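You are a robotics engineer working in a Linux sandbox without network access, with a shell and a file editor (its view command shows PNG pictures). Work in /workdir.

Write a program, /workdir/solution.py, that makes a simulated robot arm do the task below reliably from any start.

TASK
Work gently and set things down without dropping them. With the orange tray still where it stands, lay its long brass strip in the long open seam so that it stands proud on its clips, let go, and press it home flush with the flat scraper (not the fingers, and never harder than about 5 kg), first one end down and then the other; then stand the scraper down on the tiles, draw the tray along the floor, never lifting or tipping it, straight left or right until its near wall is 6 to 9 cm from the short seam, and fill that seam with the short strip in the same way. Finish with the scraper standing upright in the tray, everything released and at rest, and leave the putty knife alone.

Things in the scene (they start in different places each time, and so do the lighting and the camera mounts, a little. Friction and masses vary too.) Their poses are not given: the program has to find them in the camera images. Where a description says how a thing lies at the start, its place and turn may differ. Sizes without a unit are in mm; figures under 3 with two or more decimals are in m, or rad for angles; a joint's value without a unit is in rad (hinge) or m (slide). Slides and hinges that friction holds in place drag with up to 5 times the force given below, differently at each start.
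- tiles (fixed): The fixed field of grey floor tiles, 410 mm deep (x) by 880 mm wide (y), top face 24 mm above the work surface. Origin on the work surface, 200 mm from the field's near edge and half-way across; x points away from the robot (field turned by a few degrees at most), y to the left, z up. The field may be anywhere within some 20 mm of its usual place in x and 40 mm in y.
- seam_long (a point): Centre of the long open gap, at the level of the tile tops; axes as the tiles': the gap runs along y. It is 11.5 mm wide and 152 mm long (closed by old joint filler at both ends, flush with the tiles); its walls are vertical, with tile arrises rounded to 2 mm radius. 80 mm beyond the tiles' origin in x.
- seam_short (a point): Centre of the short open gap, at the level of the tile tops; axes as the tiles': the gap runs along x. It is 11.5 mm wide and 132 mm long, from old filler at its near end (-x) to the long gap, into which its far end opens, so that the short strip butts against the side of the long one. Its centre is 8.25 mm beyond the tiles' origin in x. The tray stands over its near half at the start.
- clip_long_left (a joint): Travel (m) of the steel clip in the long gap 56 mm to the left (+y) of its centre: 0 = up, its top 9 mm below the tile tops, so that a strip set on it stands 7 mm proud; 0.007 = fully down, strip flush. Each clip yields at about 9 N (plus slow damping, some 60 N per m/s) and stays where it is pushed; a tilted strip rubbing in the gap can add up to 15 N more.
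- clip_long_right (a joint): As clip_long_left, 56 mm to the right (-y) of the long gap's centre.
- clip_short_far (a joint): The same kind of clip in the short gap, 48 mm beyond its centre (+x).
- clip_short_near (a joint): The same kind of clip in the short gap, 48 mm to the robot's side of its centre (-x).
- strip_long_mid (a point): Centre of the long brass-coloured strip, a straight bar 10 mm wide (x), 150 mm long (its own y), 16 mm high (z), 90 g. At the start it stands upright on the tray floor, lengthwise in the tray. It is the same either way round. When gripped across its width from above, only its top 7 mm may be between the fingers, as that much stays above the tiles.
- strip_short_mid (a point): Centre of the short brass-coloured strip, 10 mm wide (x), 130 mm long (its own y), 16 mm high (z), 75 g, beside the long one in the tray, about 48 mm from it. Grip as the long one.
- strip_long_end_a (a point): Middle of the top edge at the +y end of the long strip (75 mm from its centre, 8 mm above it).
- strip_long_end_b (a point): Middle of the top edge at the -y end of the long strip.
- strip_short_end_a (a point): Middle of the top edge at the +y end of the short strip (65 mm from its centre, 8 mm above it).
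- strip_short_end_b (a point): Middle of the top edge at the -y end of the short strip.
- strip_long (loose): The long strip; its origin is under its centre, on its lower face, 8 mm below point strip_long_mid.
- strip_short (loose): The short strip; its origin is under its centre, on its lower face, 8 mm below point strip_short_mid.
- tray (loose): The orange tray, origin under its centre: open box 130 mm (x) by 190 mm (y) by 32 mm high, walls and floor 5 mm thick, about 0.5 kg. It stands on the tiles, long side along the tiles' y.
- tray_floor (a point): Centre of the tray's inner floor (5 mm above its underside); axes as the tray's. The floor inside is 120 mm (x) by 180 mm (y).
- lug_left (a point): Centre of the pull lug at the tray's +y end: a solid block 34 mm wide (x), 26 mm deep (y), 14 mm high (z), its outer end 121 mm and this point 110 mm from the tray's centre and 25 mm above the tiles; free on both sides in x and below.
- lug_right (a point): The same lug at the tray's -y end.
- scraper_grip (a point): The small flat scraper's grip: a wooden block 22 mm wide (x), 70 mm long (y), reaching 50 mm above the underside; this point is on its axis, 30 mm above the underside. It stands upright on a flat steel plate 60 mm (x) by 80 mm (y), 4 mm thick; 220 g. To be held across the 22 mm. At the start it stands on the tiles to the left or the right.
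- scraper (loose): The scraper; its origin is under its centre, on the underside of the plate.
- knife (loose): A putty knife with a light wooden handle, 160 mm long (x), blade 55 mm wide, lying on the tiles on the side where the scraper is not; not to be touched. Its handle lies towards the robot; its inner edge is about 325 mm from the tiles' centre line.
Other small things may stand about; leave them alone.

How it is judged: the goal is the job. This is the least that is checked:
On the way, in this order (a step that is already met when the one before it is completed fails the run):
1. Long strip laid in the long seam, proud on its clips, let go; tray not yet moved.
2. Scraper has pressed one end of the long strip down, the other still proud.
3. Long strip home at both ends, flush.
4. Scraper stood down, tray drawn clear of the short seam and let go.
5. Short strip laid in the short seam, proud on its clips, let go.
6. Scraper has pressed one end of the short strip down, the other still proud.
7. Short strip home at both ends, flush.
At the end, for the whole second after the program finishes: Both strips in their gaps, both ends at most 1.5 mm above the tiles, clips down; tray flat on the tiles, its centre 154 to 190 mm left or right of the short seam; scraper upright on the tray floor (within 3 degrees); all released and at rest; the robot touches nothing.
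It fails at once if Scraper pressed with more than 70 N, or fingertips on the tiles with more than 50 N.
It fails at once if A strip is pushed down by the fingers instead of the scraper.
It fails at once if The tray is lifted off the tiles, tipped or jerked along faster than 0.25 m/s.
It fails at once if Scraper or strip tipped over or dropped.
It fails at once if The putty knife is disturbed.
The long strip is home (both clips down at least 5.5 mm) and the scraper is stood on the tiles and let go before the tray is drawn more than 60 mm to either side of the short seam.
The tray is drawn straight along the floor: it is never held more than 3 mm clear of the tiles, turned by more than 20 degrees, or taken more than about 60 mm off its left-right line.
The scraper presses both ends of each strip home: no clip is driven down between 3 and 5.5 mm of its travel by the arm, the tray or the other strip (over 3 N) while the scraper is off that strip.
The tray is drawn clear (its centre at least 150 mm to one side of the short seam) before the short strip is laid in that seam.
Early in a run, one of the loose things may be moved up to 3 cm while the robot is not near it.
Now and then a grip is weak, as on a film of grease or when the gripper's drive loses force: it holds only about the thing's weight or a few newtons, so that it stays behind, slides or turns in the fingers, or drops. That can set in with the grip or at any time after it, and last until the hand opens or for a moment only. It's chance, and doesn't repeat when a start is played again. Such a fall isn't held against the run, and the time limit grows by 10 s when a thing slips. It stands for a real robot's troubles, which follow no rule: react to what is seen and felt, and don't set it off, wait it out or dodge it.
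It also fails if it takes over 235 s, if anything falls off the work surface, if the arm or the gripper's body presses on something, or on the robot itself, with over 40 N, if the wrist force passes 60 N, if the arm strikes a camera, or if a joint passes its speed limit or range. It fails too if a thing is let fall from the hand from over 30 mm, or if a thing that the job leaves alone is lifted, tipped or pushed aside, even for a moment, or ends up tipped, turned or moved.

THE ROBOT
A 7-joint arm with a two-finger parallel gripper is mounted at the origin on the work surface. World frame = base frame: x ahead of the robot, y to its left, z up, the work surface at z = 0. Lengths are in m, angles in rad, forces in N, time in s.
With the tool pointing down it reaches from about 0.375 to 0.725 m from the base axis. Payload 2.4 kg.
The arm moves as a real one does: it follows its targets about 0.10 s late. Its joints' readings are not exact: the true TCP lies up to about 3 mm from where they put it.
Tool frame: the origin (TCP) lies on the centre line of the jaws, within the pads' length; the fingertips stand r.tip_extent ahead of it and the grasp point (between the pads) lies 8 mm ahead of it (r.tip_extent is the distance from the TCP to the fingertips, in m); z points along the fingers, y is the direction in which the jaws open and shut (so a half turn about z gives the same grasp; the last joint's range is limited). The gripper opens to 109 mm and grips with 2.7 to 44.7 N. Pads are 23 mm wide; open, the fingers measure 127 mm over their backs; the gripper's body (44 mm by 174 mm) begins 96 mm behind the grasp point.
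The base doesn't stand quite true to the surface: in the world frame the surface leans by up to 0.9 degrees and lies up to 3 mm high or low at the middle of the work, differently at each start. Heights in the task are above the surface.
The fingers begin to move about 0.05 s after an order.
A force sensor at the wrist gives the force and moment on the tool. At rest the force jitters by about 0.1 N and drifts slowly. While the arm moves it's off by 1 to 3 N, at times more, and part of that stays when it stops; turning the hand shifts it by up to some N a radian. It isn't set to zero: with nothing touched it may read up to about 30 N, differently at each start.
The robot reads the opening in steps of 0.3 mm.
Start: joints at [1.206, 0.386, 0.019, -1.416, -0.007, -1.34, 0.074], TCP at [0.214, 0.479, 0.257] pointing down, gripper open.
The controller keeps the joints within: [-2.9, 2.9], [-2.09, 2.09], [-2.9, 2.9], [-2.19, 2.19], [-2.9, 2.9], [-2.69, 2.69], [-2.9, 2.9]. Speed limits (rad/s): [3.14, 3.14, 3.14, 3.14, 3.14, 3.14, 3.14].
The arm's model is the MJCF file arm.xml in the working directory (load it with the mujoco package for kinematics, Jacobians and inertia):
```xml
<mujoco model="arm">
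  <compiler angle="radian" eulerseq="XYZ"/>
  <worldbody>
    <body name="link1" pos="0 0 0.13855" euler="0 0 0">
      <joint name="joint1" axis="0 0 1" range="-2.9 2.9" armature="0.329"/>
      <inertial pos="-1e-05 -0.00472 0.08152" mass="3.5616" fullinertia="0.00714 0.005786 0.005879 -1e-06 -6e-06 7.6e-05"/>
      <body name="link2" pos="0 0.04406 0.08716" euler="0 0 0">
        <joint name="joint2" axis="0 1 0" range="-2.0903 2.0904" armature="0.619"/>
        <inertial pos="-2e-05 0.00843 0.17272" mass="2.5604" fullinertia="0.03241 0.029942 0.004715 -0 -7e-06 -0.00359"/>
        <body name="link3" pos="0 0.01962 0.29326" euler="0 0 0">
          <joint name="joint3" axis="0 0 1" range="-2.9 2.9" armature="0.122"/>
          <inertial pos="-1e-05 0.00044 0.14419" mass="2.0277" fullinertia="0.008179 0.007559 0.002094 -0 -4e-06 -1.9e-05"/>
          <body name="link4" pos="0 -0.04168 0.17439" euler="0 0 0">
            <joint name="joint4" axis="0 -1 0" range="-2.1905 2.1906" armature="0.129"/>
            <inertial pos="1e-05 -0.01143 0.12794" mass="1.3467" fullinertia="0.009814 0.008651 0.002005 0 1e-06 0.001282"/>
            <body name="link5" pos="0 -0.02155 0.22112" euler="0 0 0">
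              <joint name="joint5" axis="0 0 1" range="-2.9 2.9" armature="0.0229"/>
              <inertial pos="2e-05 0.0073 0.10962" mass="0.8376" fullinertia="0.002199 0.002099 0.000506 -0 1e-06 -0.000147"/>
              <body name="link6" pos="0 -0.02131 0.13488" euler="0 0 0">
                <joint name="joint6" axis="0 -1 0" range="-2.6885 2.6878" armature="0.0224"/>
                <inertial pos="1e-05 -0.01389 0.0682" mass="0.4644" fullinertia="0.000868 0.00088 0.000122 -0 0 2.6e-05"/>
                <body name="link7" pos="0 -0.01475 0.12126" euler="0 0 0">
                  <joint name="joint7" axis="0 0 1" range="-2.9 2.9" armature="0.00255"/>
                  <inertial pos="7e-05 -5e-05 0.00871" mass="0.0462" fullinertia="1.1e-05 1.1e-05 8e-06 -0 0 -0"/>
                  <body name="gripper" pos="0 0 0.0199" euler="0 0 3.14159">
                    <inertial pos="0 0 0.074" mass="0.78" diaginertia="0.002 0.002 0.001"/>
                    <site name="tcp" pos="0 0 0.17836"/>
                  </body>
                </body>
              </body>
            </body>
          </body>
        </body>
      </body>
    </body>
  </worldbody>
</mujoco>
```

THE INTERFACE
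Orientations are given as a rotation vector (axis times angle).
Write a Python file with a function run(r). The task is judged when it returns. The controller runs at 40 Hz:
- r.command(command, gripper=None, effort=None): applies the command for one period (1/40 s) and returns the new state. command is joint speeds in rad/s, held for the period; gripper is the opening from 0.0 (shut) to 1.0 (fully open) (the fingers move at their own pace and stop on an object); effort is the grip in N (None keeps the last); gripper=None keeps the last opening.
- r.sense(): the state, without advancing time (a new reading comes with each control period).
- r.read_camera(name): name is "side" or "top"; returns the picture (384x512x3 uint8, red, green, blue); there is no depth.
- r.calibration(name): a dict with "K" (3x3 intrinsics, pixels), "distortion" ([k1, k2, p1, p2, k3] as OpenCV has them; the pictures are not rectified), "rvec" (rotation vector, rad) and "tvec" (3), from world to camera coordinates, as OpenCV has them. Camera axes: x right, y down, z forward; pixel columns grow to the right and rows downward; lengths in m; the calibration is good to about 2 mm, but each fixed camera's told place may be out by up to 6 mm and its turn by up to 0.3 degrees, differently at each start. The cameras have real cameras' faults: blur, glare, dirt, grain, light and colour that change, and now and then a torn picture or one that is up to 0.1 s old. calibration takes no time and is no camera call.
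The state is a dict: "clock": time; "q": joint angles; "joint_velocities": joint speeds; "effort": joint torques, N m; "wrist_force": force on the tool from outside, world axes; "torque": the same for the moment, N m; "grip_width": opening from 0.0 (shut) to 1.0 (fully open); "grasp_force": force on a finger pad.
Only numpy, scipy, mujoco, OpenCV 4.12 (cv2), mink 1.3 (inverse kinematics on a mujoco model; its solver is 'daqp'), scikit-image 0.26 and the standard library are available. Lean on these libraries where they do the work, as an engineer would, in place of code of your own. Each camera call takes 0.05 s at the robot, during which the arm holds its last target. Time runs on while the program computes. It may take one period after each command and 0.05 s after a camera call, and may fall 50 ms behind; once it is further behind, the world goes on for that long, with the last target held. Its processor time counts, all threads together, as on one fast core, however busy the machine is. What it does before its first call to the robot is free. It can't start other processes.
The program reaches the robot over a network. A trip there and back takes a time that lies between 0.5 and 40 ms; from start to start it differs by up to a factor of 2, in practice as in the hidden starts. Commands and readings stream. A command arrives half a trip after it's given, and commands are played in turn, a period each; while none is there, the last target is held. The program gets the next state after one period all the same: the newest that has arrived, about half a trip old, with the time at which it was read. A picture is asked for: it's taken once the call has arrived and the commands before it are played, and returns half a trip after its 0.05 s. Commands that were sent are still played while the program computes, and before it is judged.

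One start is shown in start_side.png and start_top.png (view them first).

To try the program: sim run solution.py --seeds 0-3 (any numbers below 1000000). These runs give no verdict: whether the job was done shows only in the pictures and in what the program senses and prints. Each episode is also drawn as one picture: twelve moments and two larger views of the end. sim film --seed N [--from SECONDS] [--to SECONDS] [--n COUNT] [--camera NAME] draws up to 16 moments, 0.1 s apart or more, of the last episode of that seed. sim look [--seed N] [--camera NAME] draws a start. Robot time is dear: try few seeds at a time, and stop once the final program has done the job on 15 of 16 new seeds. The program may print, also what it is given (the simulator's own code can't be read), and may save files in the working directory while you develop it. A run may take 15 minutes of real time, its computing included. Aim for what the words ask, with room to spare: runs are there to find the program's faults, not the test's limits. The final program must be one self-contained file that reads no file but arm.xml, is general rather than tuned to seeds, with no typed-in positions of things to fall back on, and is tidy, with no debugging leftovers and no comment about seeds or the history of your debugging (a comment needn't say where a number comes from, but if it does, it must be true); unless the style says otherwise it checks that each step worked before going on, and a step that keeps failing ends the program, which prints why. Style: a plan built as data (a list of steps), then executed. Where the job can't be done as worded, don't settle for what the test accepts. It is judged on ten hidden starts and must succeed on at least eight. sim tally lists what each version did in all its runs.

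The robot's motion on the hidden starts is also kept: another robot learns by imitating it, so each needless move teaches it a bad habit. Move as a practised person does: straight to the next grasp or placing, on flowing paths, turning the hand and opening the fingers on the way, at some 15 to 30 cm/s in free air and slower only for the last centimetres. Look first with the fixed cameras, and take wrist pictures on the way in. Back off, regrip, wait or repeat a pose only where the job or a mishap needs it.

View /workdir/start_side.png

View /workdir/start_top.png

```bash
cd /workdir; ls -la; sim --help; sim run --help; sim look --help; sim film --help; nproc; python -V; python -c "import matplotlib"
```

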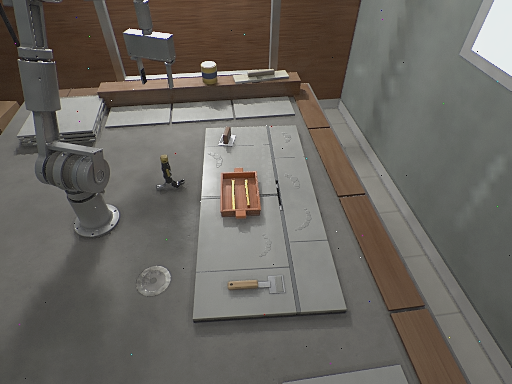

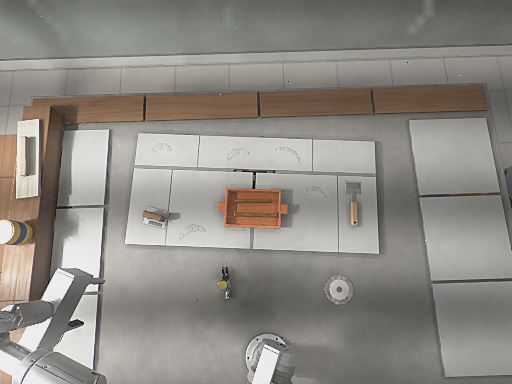

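```text
total 516
drwxr-xr-x  3 agent agent   4096 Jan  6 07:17 .
drwxr-xr-x 23 root  root    4096 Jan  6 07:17 ..
-rw-r--r--  1 agent agent   2414 Jan  1  1970 arm.xml
drwxr-xr-x  2 agent agent   4096 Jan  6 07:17 pics
-rw-r--r--  1 agent agent 257434 Jan  1  1970 start_side.png
-rw-r--r--  1 agent agent 251940 Jan  1  1970 start_top.png
usage: sim [-h] {run,look,film,tally} ...

positional arguments:
  {run,look,film,tally}

options:
  -h, --help            show this help message and exit
usage: sim run [-h] [--seeds SEEDS] [--film] program

positional arguments:
  program

options:
  -h, --help     show this help message and exit
  --seeds SEEDS
  --film
usage: sim look [-h] [--seed SEED] [--camera CAMERA]

options:
  -h, --help       show this help message and exit
  --seed SEED
  --camera CAMERA
usage: sim film [-h] [--seed SEED] [--from START] [--to STOP] [--n N]
                [--camera CAMERA]

options:
  -h, --help       show this help message and exit
  --seed SEED
  --from START
  --to STOP
  --n N
  --camera CAMERA
4
Python 3.13.15
Traceback (most recent call last):
  File "<string>", line 1, in <module>
    import matplotlib
ModuleNotFoundError: No module named 'matplotlib'
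```

```bash
cd /workdir; mkdir -p dev data; cat > dev/cap.py <<'E'
import numpy as np, pickle, time, os
def run(r):
    d={'tip':r.tip_extent,'s':r.sense()}
    for c in ('top','side'):
        d[c+'_cal']=r.calibration(c); d[c]=[]
    for i in range(6):
        for c in ('top','side'): d[c].append(r.read_camera(c))
    d['s2']=r.sense()
    print(d['tip'],d['s'],d['s2']['clock'],d['top_cal'],d['side_cal'],[a for a in dir(r) if a[0]!='_'],os.getcwd())
    n=len([f for f in os.listdir('/workdir/data') if f.startswith('cap')])
    pickle.dump(d,open('/workdir/data/cap_%d.pkl'%int(time.time()*1000),'wb'))
E
time sim run dev/cap.py --seeds 0-1; ls data pics; sim look --seed 0; sim look --seed 0 --camera top
```

```text
seed 0: ran (1.93 s)
  peaks (forces smoothed over 0.04 s; joint_speed as a share of its limit): {'wrist_N': 0.05, 'joint_speed': 0.0}
  printed:
    0.019 {'clock': 0.0, 'q': array([ 1.20829731,  0.38573327,  0.02188782, -1.41637763, -0.0047578 ,
           -1.33781423,  0.07585987]), 'joint_velocities': array([-0.00317976, -0.00189186, -0.00290755,  0.00053439,  0.00234984,
            0.00562146,  0.00049542]), 'effort': array([-6.27322335e-02, -2.42226850e+01, -1.09825340e+00,  1.04058388e+01,
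           -3.63502594e-01, -8.55100449e-02,  1.19566274e-02]), 'wrist_force': array([ 2.61419791,  4.93332431, -8.25750251]), 'torque': array([ 0.11292289, -0.15169443, -0.05605517]), 'grasp_force': 0.0, 'grip_width': 1.0002479338842976} 0.6333 {'K': array([[330.53333333,   0.        , 255.5       ],
           [  0.        , 330.53333333, 191.5       ],
           [  0.        ,   0.        ,   1.        ]]), 'distortion': array([-0.,  0.,  0.,  0.,  0.]), 'rvec': array([ 2.07815787, -2.13379654,  0.21570886]), 'tvec': array([0.01550929, 0.55644024, 1.08926493])} {'K': array([[328.04266667,   0.        , 255.5       ],
           [  0.        , 328.04266667, 191.5       ],
           [  0.        ,   0.        ,   1.        ]]), 'distortion': array([0., 0., 0., 0., 0.]), 'rvec': array([ 2.32288505, -0.19262737,  0.08817461]), 'tvec': array([-0.54856475,  0.11075219,  1.11126333])} ['IKError', 'calibration', 'command', 'read_camera', 'sense', 'tip_extent'] /workdir
seed 1: ran (1.93 s)
  peaks (forces smoothed over 0.04 s; joint_speed as a share of its limit): {'wrist_N': 0.25, 'joint_speed': 0.0}
  printed:
    0.019 {'clock': 0.0, 'q': array([ 1.20837284,  0.3857347 ,  0.02199815, -1.41927428, -0.00476098,
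           -1.34165611,  0.07364925]), 'joint_velocities': array([-0.00250723, -0.00052997,  0.00447376,  0.00300686,  0.00331928,
            0.00263479,  0.0021334 ]), 'effort': array([-3.27193654e-01, -2.38561681e+01, -1.11167643e+00,  8.52118857e+00,
           -3.83530793e-01,  4.66955903e-02,  1.93443870e-02]), 'wrist_force': array([ 0.70946733, -4.76808076, -2.13106242]), 'torque': array([-0.04936732,  0.01454187, -0.05938647]), 'grasp_force': 0.0, 'grip_width': 1.0002479338842976} 0.6333 {'K': array([[330.53333333,   0.        , 255.5       ],
           [  0.        , 330.53333333, 191.5       ],
           [  0.        ,   0.        ,   1.        ]]), 'distortion': array([-0.,  0.,  0.,  0.,  0.]), 'rvec': array([ 2.06747779, -2.15401429,  0.21591242]), 'tvec': array([0.03725919, 0.55072627, 1.11446066])} {'K': array([[328.04266667,   0.        , 255.5       ],
           [  0.        , 328.04266667, 191.5       ],
           [  0.        ,   0.        ,   1.        ]]), 'distortion': array([0., 0., 0., 0., 0.]), 'rvec': array([ 2.34112722, -0.24058867,  0.05569633]), 'tvec': array([-0.53982099,  0.13990338,  1.11654796])} ['IKError', 'calibration', 'command', 'read_camera', 'sense', 'tip_extent'] /workdir
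2 run
data:
cap_1799219886334.pkl
cap_1799219886592.pkl

pics:
picture: /workdir/pics/look_1.png
picture: /workdir/pics/look_2.png

real	0m5.156s
user	0m0.023s
sys	0m0.004s
```

```bash
cd /workdir; sim run dev/cap.py --seeds 2-11 | grep -c ran; cat > dev/common.py <<'E'
import numpy as np, pickle, glob, cv2
def caps(): return [pickle.load(open(f,'rb')) for f in sorted(glob.glob('/workdir/data/cap_*.pkl'))]
def proj(cal,P):
    return cv2.projectPoints(np.asarray(P,float).reshape(-1,3),cal['rvec'],cal['tvec'],cal['K'],cal['distortion'])[0].reshape(-1,2)
def ortho(img,cal,z,x0,x1,y0,y1,res):
    xs=np.arange(x1,x0,-res); ys=np.arange(y1,y0,-res)
    Y,X=np.meshgrid(ys,xs)
    P=np.stack([X,Y,np.full_like(X,z)],-1).reshape(-1,3)
    R=cv2.Rodrigues(cal['rvec'])[0]; c=P@R.T+cal['tvec']; uv=(c/c[:,2:])@cal['K'].T
    uv=uv[:,:2].reshape(X.shape+(2,)).astype(np.float32)
    return cv2.remap(img,uv[...,0],uv[...,1],cv2.INTER_CUBIC)
def save(n,im): cv2.imwrite('/workdir/pics/'+n+'.png',np.clip(im,0,255).astype(np.uint8)[...,::-1])
E
cat > dev/v1.py <<'E'
from common import *
C=caps()
for d in C:
    for c in('top','side'):
        R=cv2.Rodrigues(d[c+'_cal']['rvec'])[0]; print(c,(-R.T@d[c+'_cal']['tvec']).round(3),end=' ')
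    print()
rows=[]
for d in C:
    im=np.median(d['top'],0).astype(np.float32)
    rows.append(ortho(im,d['top_cal'],.024,.25,.8,-.53,.53,.002))
save('a',np.vstack([np.hstack(rows[i:i+3]) for i in range(0,12,3)]))
d=C[0]
save('b',np.vstack([ortho(np.median(d[c],0).astype(np.float32),d[c+'_cal'],.024,.28,.78,-.5,.5,.0007) for c in('top','side')]))
E
cd dev; python v1.py
```

View /workdir/pics/a.png

View /workdir/pics/b.png

View /workdir/pics/look_1.png

```text
10
top [ 0.315 -0.005  1.182] side [ 0.416 -0.811  0.847] 
top [0.311 0.016 1.204] side [ 0.426 -0.789  0.869] 
top [0.308 0.011 1.19 ] side [ 0.398 -0.803  0.859] 
top [0.304 0.019 1.207] side [ 0.41  -0.795  0.879] 
top [0.304 0.01  1.201] side [ 0.383 -0.784  0.843] 
top [0.309 0.006 1.207] side [ 0.438 -0.815  0.887] 
top [ 0.348 -0.003  1.198] side [ 0.425 -0.804  0.866] 
top [ 0.287 -0.008  1.183] side [ 0.392 -0.818  0.861] 
top [0.334 0.025 1.198] side [ 0.434 -0.801  0.892] 
top [0.32  0.021 1.207] side [ 0.438 -0.783  0.878] 
top [0.297 0.013 1.207] side [ 0.417 -0.802  0.894] 
top [3.460e-01 1.000e-03 1.213e+00] side [ 0.44  -0.789  0.887]
```

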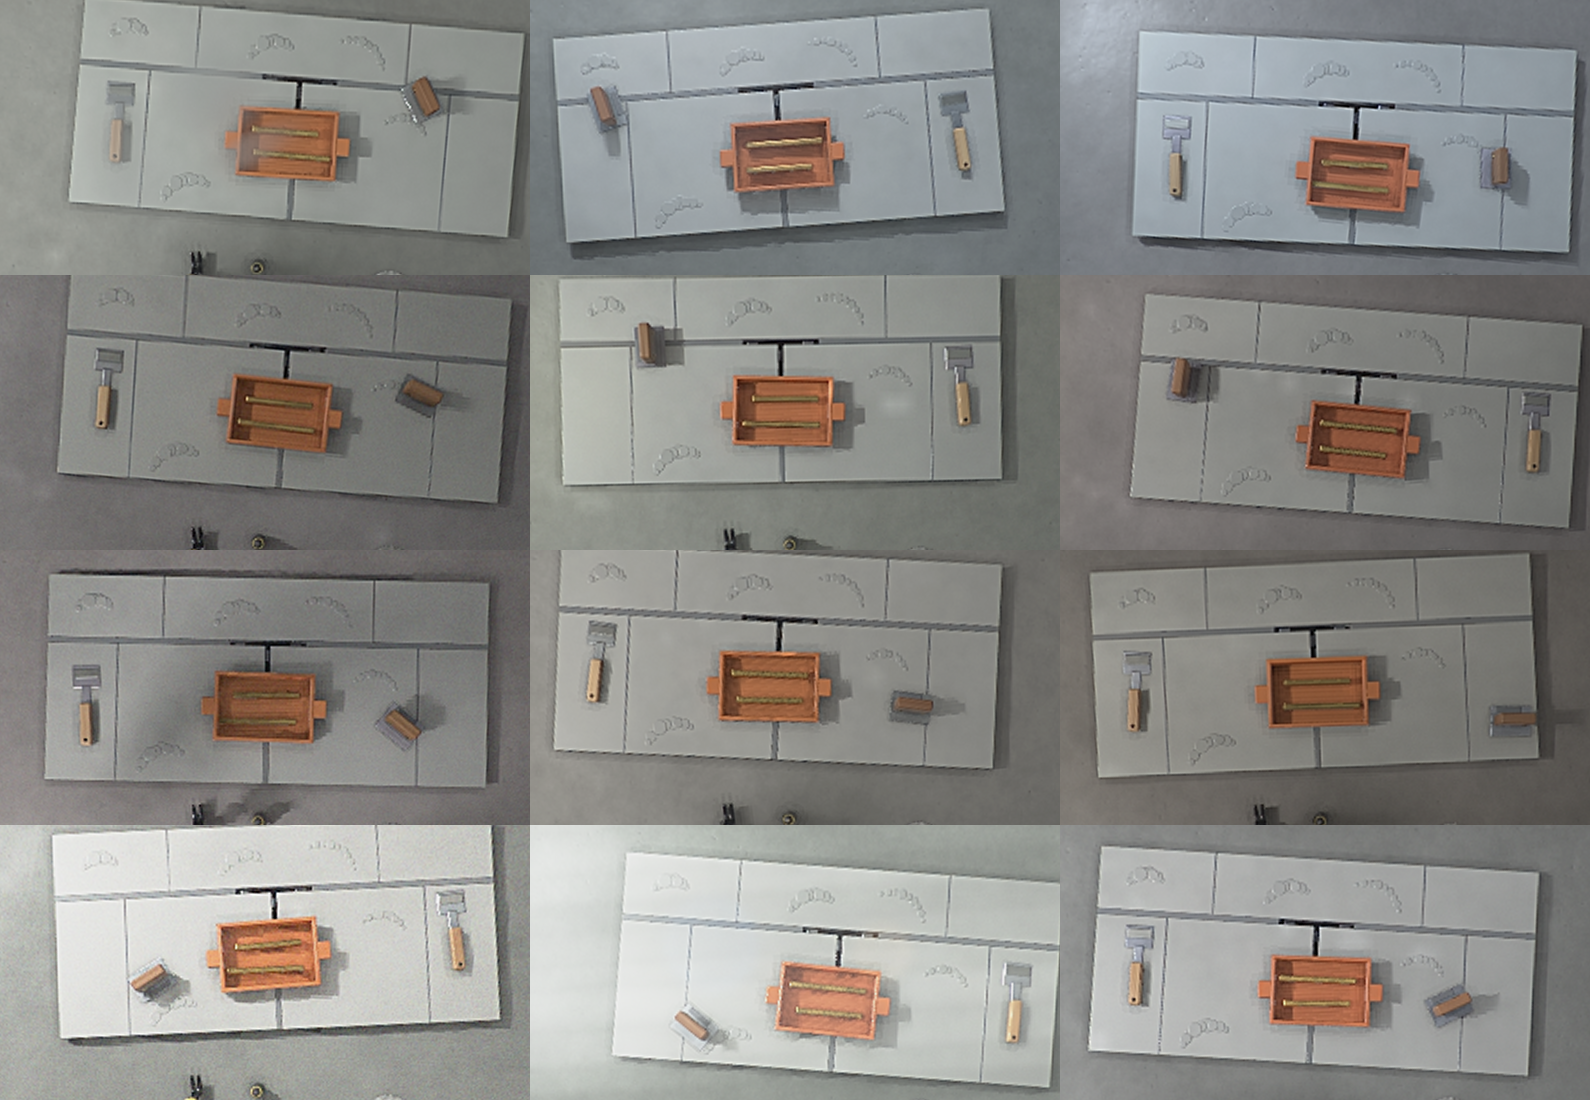

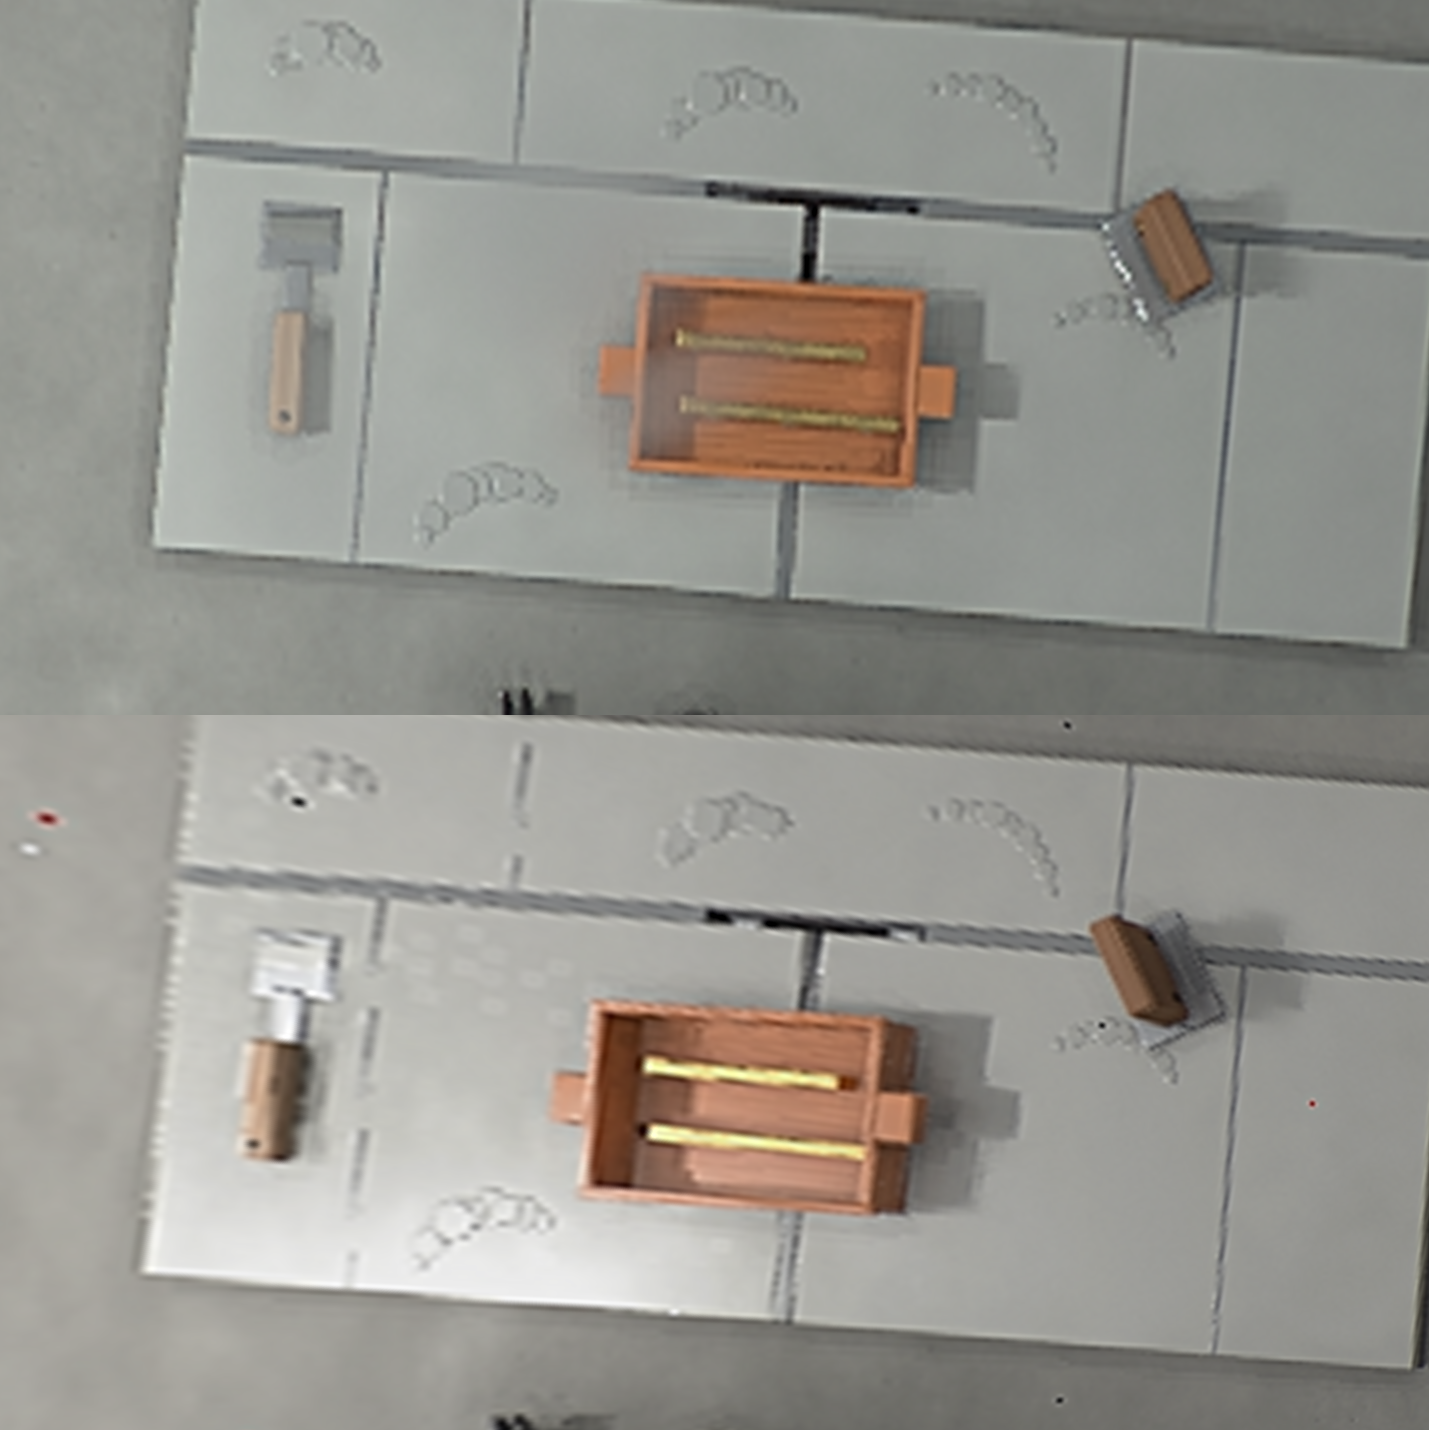

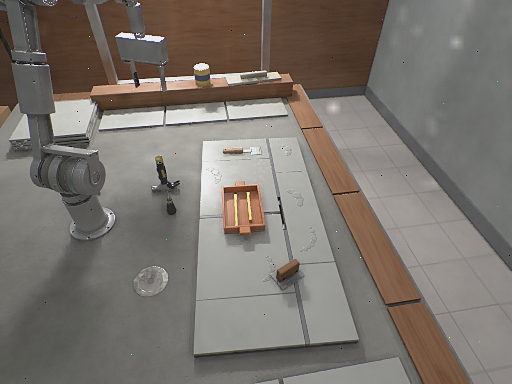

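```bash
cd /workdir; cat > dev/exp1.py <<'E'
import numpy as np, pickle, time, mujoco, mink
from scipy.spatial.transform import Rotation as Rot
def run(r):
    m=mujoco.MjModel.from_xml_path('arm.xml'); cfg=mink.Configuration(m); d=mujoco.MjData(m)
    task=mink.FrameTask('tcp','site',1.,.3); post=mink.PostureTask(m,cost=[0,0,.01,0,0,0,0]); post.set_target(np.zeros(7))
    s=r.sense(); cfg.update(s['q']); log=[]; pics=[]
    def fk(q):
        d.qpos[:]=q; mujoco.mj_kinematics(m,d); return d.site_xpos[0].copy(),d.site_xmat[0].reshape(3,3).copy()
    p,R=fk(s['q']); print(p,R)
    st={'p':p,'R':R,'s':s,'tag':''}
    def tick(p,R,g=None):
        q0=cfg.q.copy(); task.set_target(mink.SE3.from_rotation_and_translation(mink.SO3.from_matrix(R),p))
        for i in range(2): cfg.integrate_inplace(mink.solve_ik(cfg,[task,post],.025,'daqp',1e-6),.025)
        s=r.command((cfg.q-q0)*40,g); st.update(p=p,R=R,s=s)
        log.append(dict(s,qc=cfg.q.copy(),pc=p.copy(),pm=fk(s['q'])[0],Rm=fk(s['q'])[1],tag=st['tag'])); return s
    def down(a): return np.array([[-np.sin(a),np.cos(a),0],[np.cos(a),np.sin(a),0],[0,0,-1]]).T
    def move(p,R,T,g=None):
        p0,R0=st['p'],st['R']; rv=Rot.from_matrix(R@R0.T).as_rotvec(); n=int(T*40)
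        for i in range(1,n+1):
            u=i/n; u=u**3*(10-15*u+6*u*u); tick(p0+(np.array(p)-p0)*u,Rot.from_rotvec(rv*u).as_matrix()@R0,g)
    def hold(n,g=None):
        for i in range(n): tick(st['p'],st['R'],g)
    def pic(): pics.append((st['s']['q'],r.read_camera('top'),r.read_camera('side')))
    a0=np.arctan2(R[1,1],R[0,1]); a=round(a0/np.pi)*np.pi; print(a0,a)
    st['tag']='rest';hold(20)
    st['tag']='m1';move([.5,0,.13],down(a),2.5,.3);hold(20);pic()
    st['tag']='m2';move([.66,0.1,.065],down(a),1.5,0.09);hold(20);pic()
    for v in (.01,.004):
        st['tag']='touch'; f0=st['s']['wrist_force'][2]
        while st['s']['wrist_force'][2]-f0<5 and st['p'][2]>.03: tick(st['p']-[0,0,v/40],st['R'])
        st['tag']='hold';hold(20); 
        if v<.005:
            st['tag']='side';move(st['p']+[.002,0,0],st['R'],1);move(st['p']+[0,.002,0],st['R'],1)
        st['tag']='up';move(st['p']+[0,0,.006],st['R'],1);hold(10)
    st['tag']='m3';move([.62,0.,.08],down(a+np.pi/2),1.5,.3);hold(20);pic()
    st['tag']='m4';move([.5,0.28,.13],down(a),2,.5);hold(20);pic()
    st['tag']='m5';move([.5,-0.28,.13],down(a),3,.5);hold(20);pic()
    pickle.dump((log,pics),open('data/exp1.pkl','wb'))
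E
sim run dev/exp1.py --seeds 2; cat > dev/plot.py <<'E'
import numpy as np, cv2
def plot(name,t,series,tags=None,W=1600,H=170):
    ims=[]
    cols=[(0,0,220),(0,150,0),(220,0,0),(0,150,200),(150,0,150),(0,0,0),(120,120,120)]
    t=np.asarray(t); X=lambda v:60+(v-t[0])/(t[-1]-t[0])*(W-70)
    for lab,Y in series:
        Y=np.asarray(Y,float).reshape(len(t),-1); im=np.full((H,W,3),255,np.uint8); lo,hi=np.nanmin(Y),np.nanmax(Y)+1e-9
        for v in np.linspace(lo,hi,5):
            y=int(H-10-(v-lo)/(hi-lo)*(H-20)); cv2.line(im,(60,y),(W,y),(225,)*3); cv2.putText(im,'%.3g'%v,(0,y+4),0,.4,(0,0,0))
        step=max(1,int((t[-1]-t[0])/20))
        for s in range(int(t[0])+1,int(t[-1])+1,step): cv2.line(im,(int(X(s)),0),(int(X(s)),H),(225,)*3); cv2.putText(im,str(s),(int(X(s)),H-1),0,.35,(0,0,0))
        for k in range(Y.shape[1]): cv2.polylines(im,[np.stack([X(t),H-10-(Y[:,k]-lo)/(hi-lo)*(H-20)],1).astype(np.int32)],False,cols[k],1,cv2.LINE_AA)
        cv2.putText(im,lab,(70,14),0,.5,(0,0,0)); ims.append(im)
    cv2.imwrite('/workdir/pics/'+name+'.png',np.vstack(ims))
E
cat > dev/v2.py <<'E'
from common import *; from plot import plot
log,pics=pickle.load(open('../data/exp1.pkl','rb'))
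A=lambda k:np.array([l[k] for l in log]); t=A('clock')
F=A('wrist_force')-A('wrist_force')[:10].mean(0);M=A('torque')-A('torque')[:10].mean(0)
plot('a',t,[('pc',A('pc')),('err mm',np.clip((A('pm')-A('pc'))*1e3,-3,3)),('qerr',np.clip((A('q')-A('qc'))*1e3,-5,5)),('F',F),('Fc',np.clip(F,-4,4)),('M',np.clip(M,-.4,.4)),('grip',A('grip_width'))])
save('b',np.vstack([np.hstack([cv2.resize(p[1][110:330,130:390],None,fx=1.3,fy=1.3) for p in pics]),np.hstack([cv2.resize(p[2][60:280,130:390],None,fx=1.3,fy=1.3) for p in pics])]))
np.set_printoptions(precision=2,suppress=True,linewidth=200)
for i,l in enumerate(log):
    if l['tag'] in('hold',) and i%2==0 or l['tag']=='touch' and log[i+8]['tag']=='hold': print(l['tag'],round(t[i],3),l['pc']*1e3,l['pm']*1e3,F[i],M[i])
print(A('q')[:20].std(0)*1e3,A('pm')[:20].std(0)*1e3,F[:20].std(0),M[:20].std(0)*1e3,np.unique(np.diff(t).round(3)))
E
cd dev; python v2.py
```

View /workdir/pics/a.png

View /workdir/pics/b.png

```text
seed 2: ran (24.85 s)
  peaks (forces smoothed over 0.04 s; joint_speed as a share of its limit): {'wrist_N': 11.07, 'joint_speed': 0.67}
  printed:
    [0.2128241  0.47941559 0.25626768] [[ 4.08006514e-01  9.12973796e-01 -3.08745885e-03]
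     [ 9.12978056e-01 -4.08008656e-01 -7.02962082e-05]
     [-1.32388853e-03 -2.79010087e-03 -9.99995231e-01]]
    -0.42027358389884584 0.0
seed 2 drawn, picture: /workdir/pics/film_13_2.png
1 run
touch 8.208 [660. 100.  40.] [660.97  99.04  42.13] [0.02 0.07 0.05] [-0.04  0.01  0.  ]
touch 8.233 [660.   100.    39.75] [660.97  99.04  41.88] [0.03 0.13 0.28] [-0.04  0.01 -0.  ]
touch 8.258 [660.  100.   39.5] [660.97  99.03  41.66] [-0.    0.29  3.43] [ 0.04  0.03 -0.  ]
touch 8.283 [660.   100.    39.25] [660.96  99.03  41.68] [-0.07  0.26  1.67] [ 0.01  0.   -0.  ]
touch 8.308 [660. 100.  39.] [660.96  99.03  41.65] [-0.08  0.57  3.71] [0.06 0.04 0.  ]
touch 8.333 [660.   100.    38.75] [660.96  99.02  41.64] [-0.09  0.43  4.27] [0.08 0.06 0.  ]
touch 8.358 [660.  100.   38.5] [660.96  99.03  41.63] [-0.1   0.49  4.72] [0.08 0.06 0.01]
touch 8.383 [660.   100.    38.25] [660.95  99.02  41.61] [-0.17  0.48  6.33] [0.12 0.06 0.01]
hold 8.433 [660.   100.    38.25] [660.96  99.02  41.59] [-0.67  0.7   7.65] [ 0.16  0.2  -0.  ]
hold 8.483 [660.   100.    38.25] [660.96  99.02  41.59] [-0.88  0.7   7.85] [0.16 0.27 0.  ]
hold 8.533 [660.   100.    38.25] [660.96  99.02  41.59] [-1.21  0.85  8.01] [ 0.17  0.3  -0.  ]
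hold 8.583 [660.   100.    38.25] [660.96  99.02  41.59] [-1.09  0.8   7.88] [ 0.16  0.31 -0.  ]
hold 8.633 [660.   100.    38.25] [660.97  99.02  41.59] [-1.2   0.64  7.98] [0.16 0.32 0.  ]
hold 8.683 [660.   100.    38.25] [660.96  99.02  41.59] [-1.02  0.71  7.97] [0.17 0.32 0.  ]
hold 8.733 [660.   100.    38.25] [660.97  99.02  41.59] [-1.1   0.71  7.77] [0.16 0.32 0.  ]
hold 8.783 [660.   100.    38.25] [660.96  99.02  41.59] [-1.14  0.75  7.86] [0.16 0.32 0.  ]
hold 8.833 [660.   100.    38.25] [660.96  99.02  41.59] [-1.09  0.59  8.09] [0.16 0.32 0.01]
hold 8.883 [660.   100.    38.25] [660.96  99.02  41.59] [-1.12  0.6   7.94] [0.16 0.32 0.  ]
touch 11.308 [660.   100.    39.55] [661.23  99.02  41.7 ] [0.24 0.11 2.05] [-0.01  0.05 -0.01]
touch 11.333 [660.   100.    39.45] [661.23  99.03  41.68] [0.   0.32 2.04] [-0.    0.04 -0.  ]
touch 11.358 [660.   100.    39.35] [661.23  99.02  41.68] [0.02 0.03 2.46] [0.01 0.03 0.  ]
touch 11.383 [660.   100.    39.25] [661.23  99.02  41.66] [0.21 0.14 3.36] [ 0.04  0.04 -0.01]
touch 11.408 [660.   100.    39.15] [661.22  99.02  41.65] [0.1  0.26 3.67] [ 0.03  0.05 -0.  ]
touch 11.433 [660.   100.    39.05] [661.23  99.02  41.65] [0.11 0.56 4.29] [ 0.06  0.05 -0.  ]
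touch 11.458 [660.   100.    38.95] [661.22  99.02  41.64] [0.09 0.4  4.77] [ 0.07  0.05 -0.  ]
touch 11.483 [660.   100.    38.85] [661.22  99.02  41.63] [0.2  0.41 5.23] [0.07 0.06 0.  ]
hold 11.533 [660.   100.    38.85] [661.22  99.02  41.61] [0.13 0.4  6.21] [ 0.1   0.06 -0.01]
hold 11.583 [660.   100.    38.85] [661.22  99.02  41.61] [0.32 0.33 6.16] [ 0.1   0.06 -0.01]
hold 11.633 [660.   100.    38.85] [661.22  99.02  41.61] [0.01 0.44 6.28] [0.1  0.06 0.  ]
hold 11.683 [660.   100.    38.85] [661.22  99.02  41.61] [0.1  0.27 6.26] [ 0.1   0.06 -0.01]
hold 11.733 [660.   100.    38.85] [661.22  99.02  41.61] [0.13 0.27 6.3 ] [ 0.1   0.07 -0.  ]
hold 11.783 [660.   100.    38.85] [661.22  99.02  41.61] [0.21 0.43 6.35] [ 0.1   0.06 -0.  ]
hold 11.833 [660.   100.    38.85] [661.22  99.02  41.61] [0.18 0.34 6.42] [ 0.09  0.07 -0.01]
hold 11.883 [660.   100.    38.85] [661.22  99.02  41.61] [0.16 0.36 6.29] [ 0.1   0.07 -0.  ]
hold 11.933 [660.   100.    38.85] [661.22  99.02  41.61] [0.25 0.5  6.33] [ 0.1   0.06 -0.01]
hold 11.983 [660.   100.    38.85] [661.22  99.02  41.61] [0.17 0.39 6.33] [ 0.1   0.07 -0.01]
[4.7  0.86 7.19 2.11 2.04 1.35 2.47] [0.4  0.76 0.64] [0.15 0.31 0.18] [19.42  5.9   3.23] [0.03 0.12 0.13]
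```

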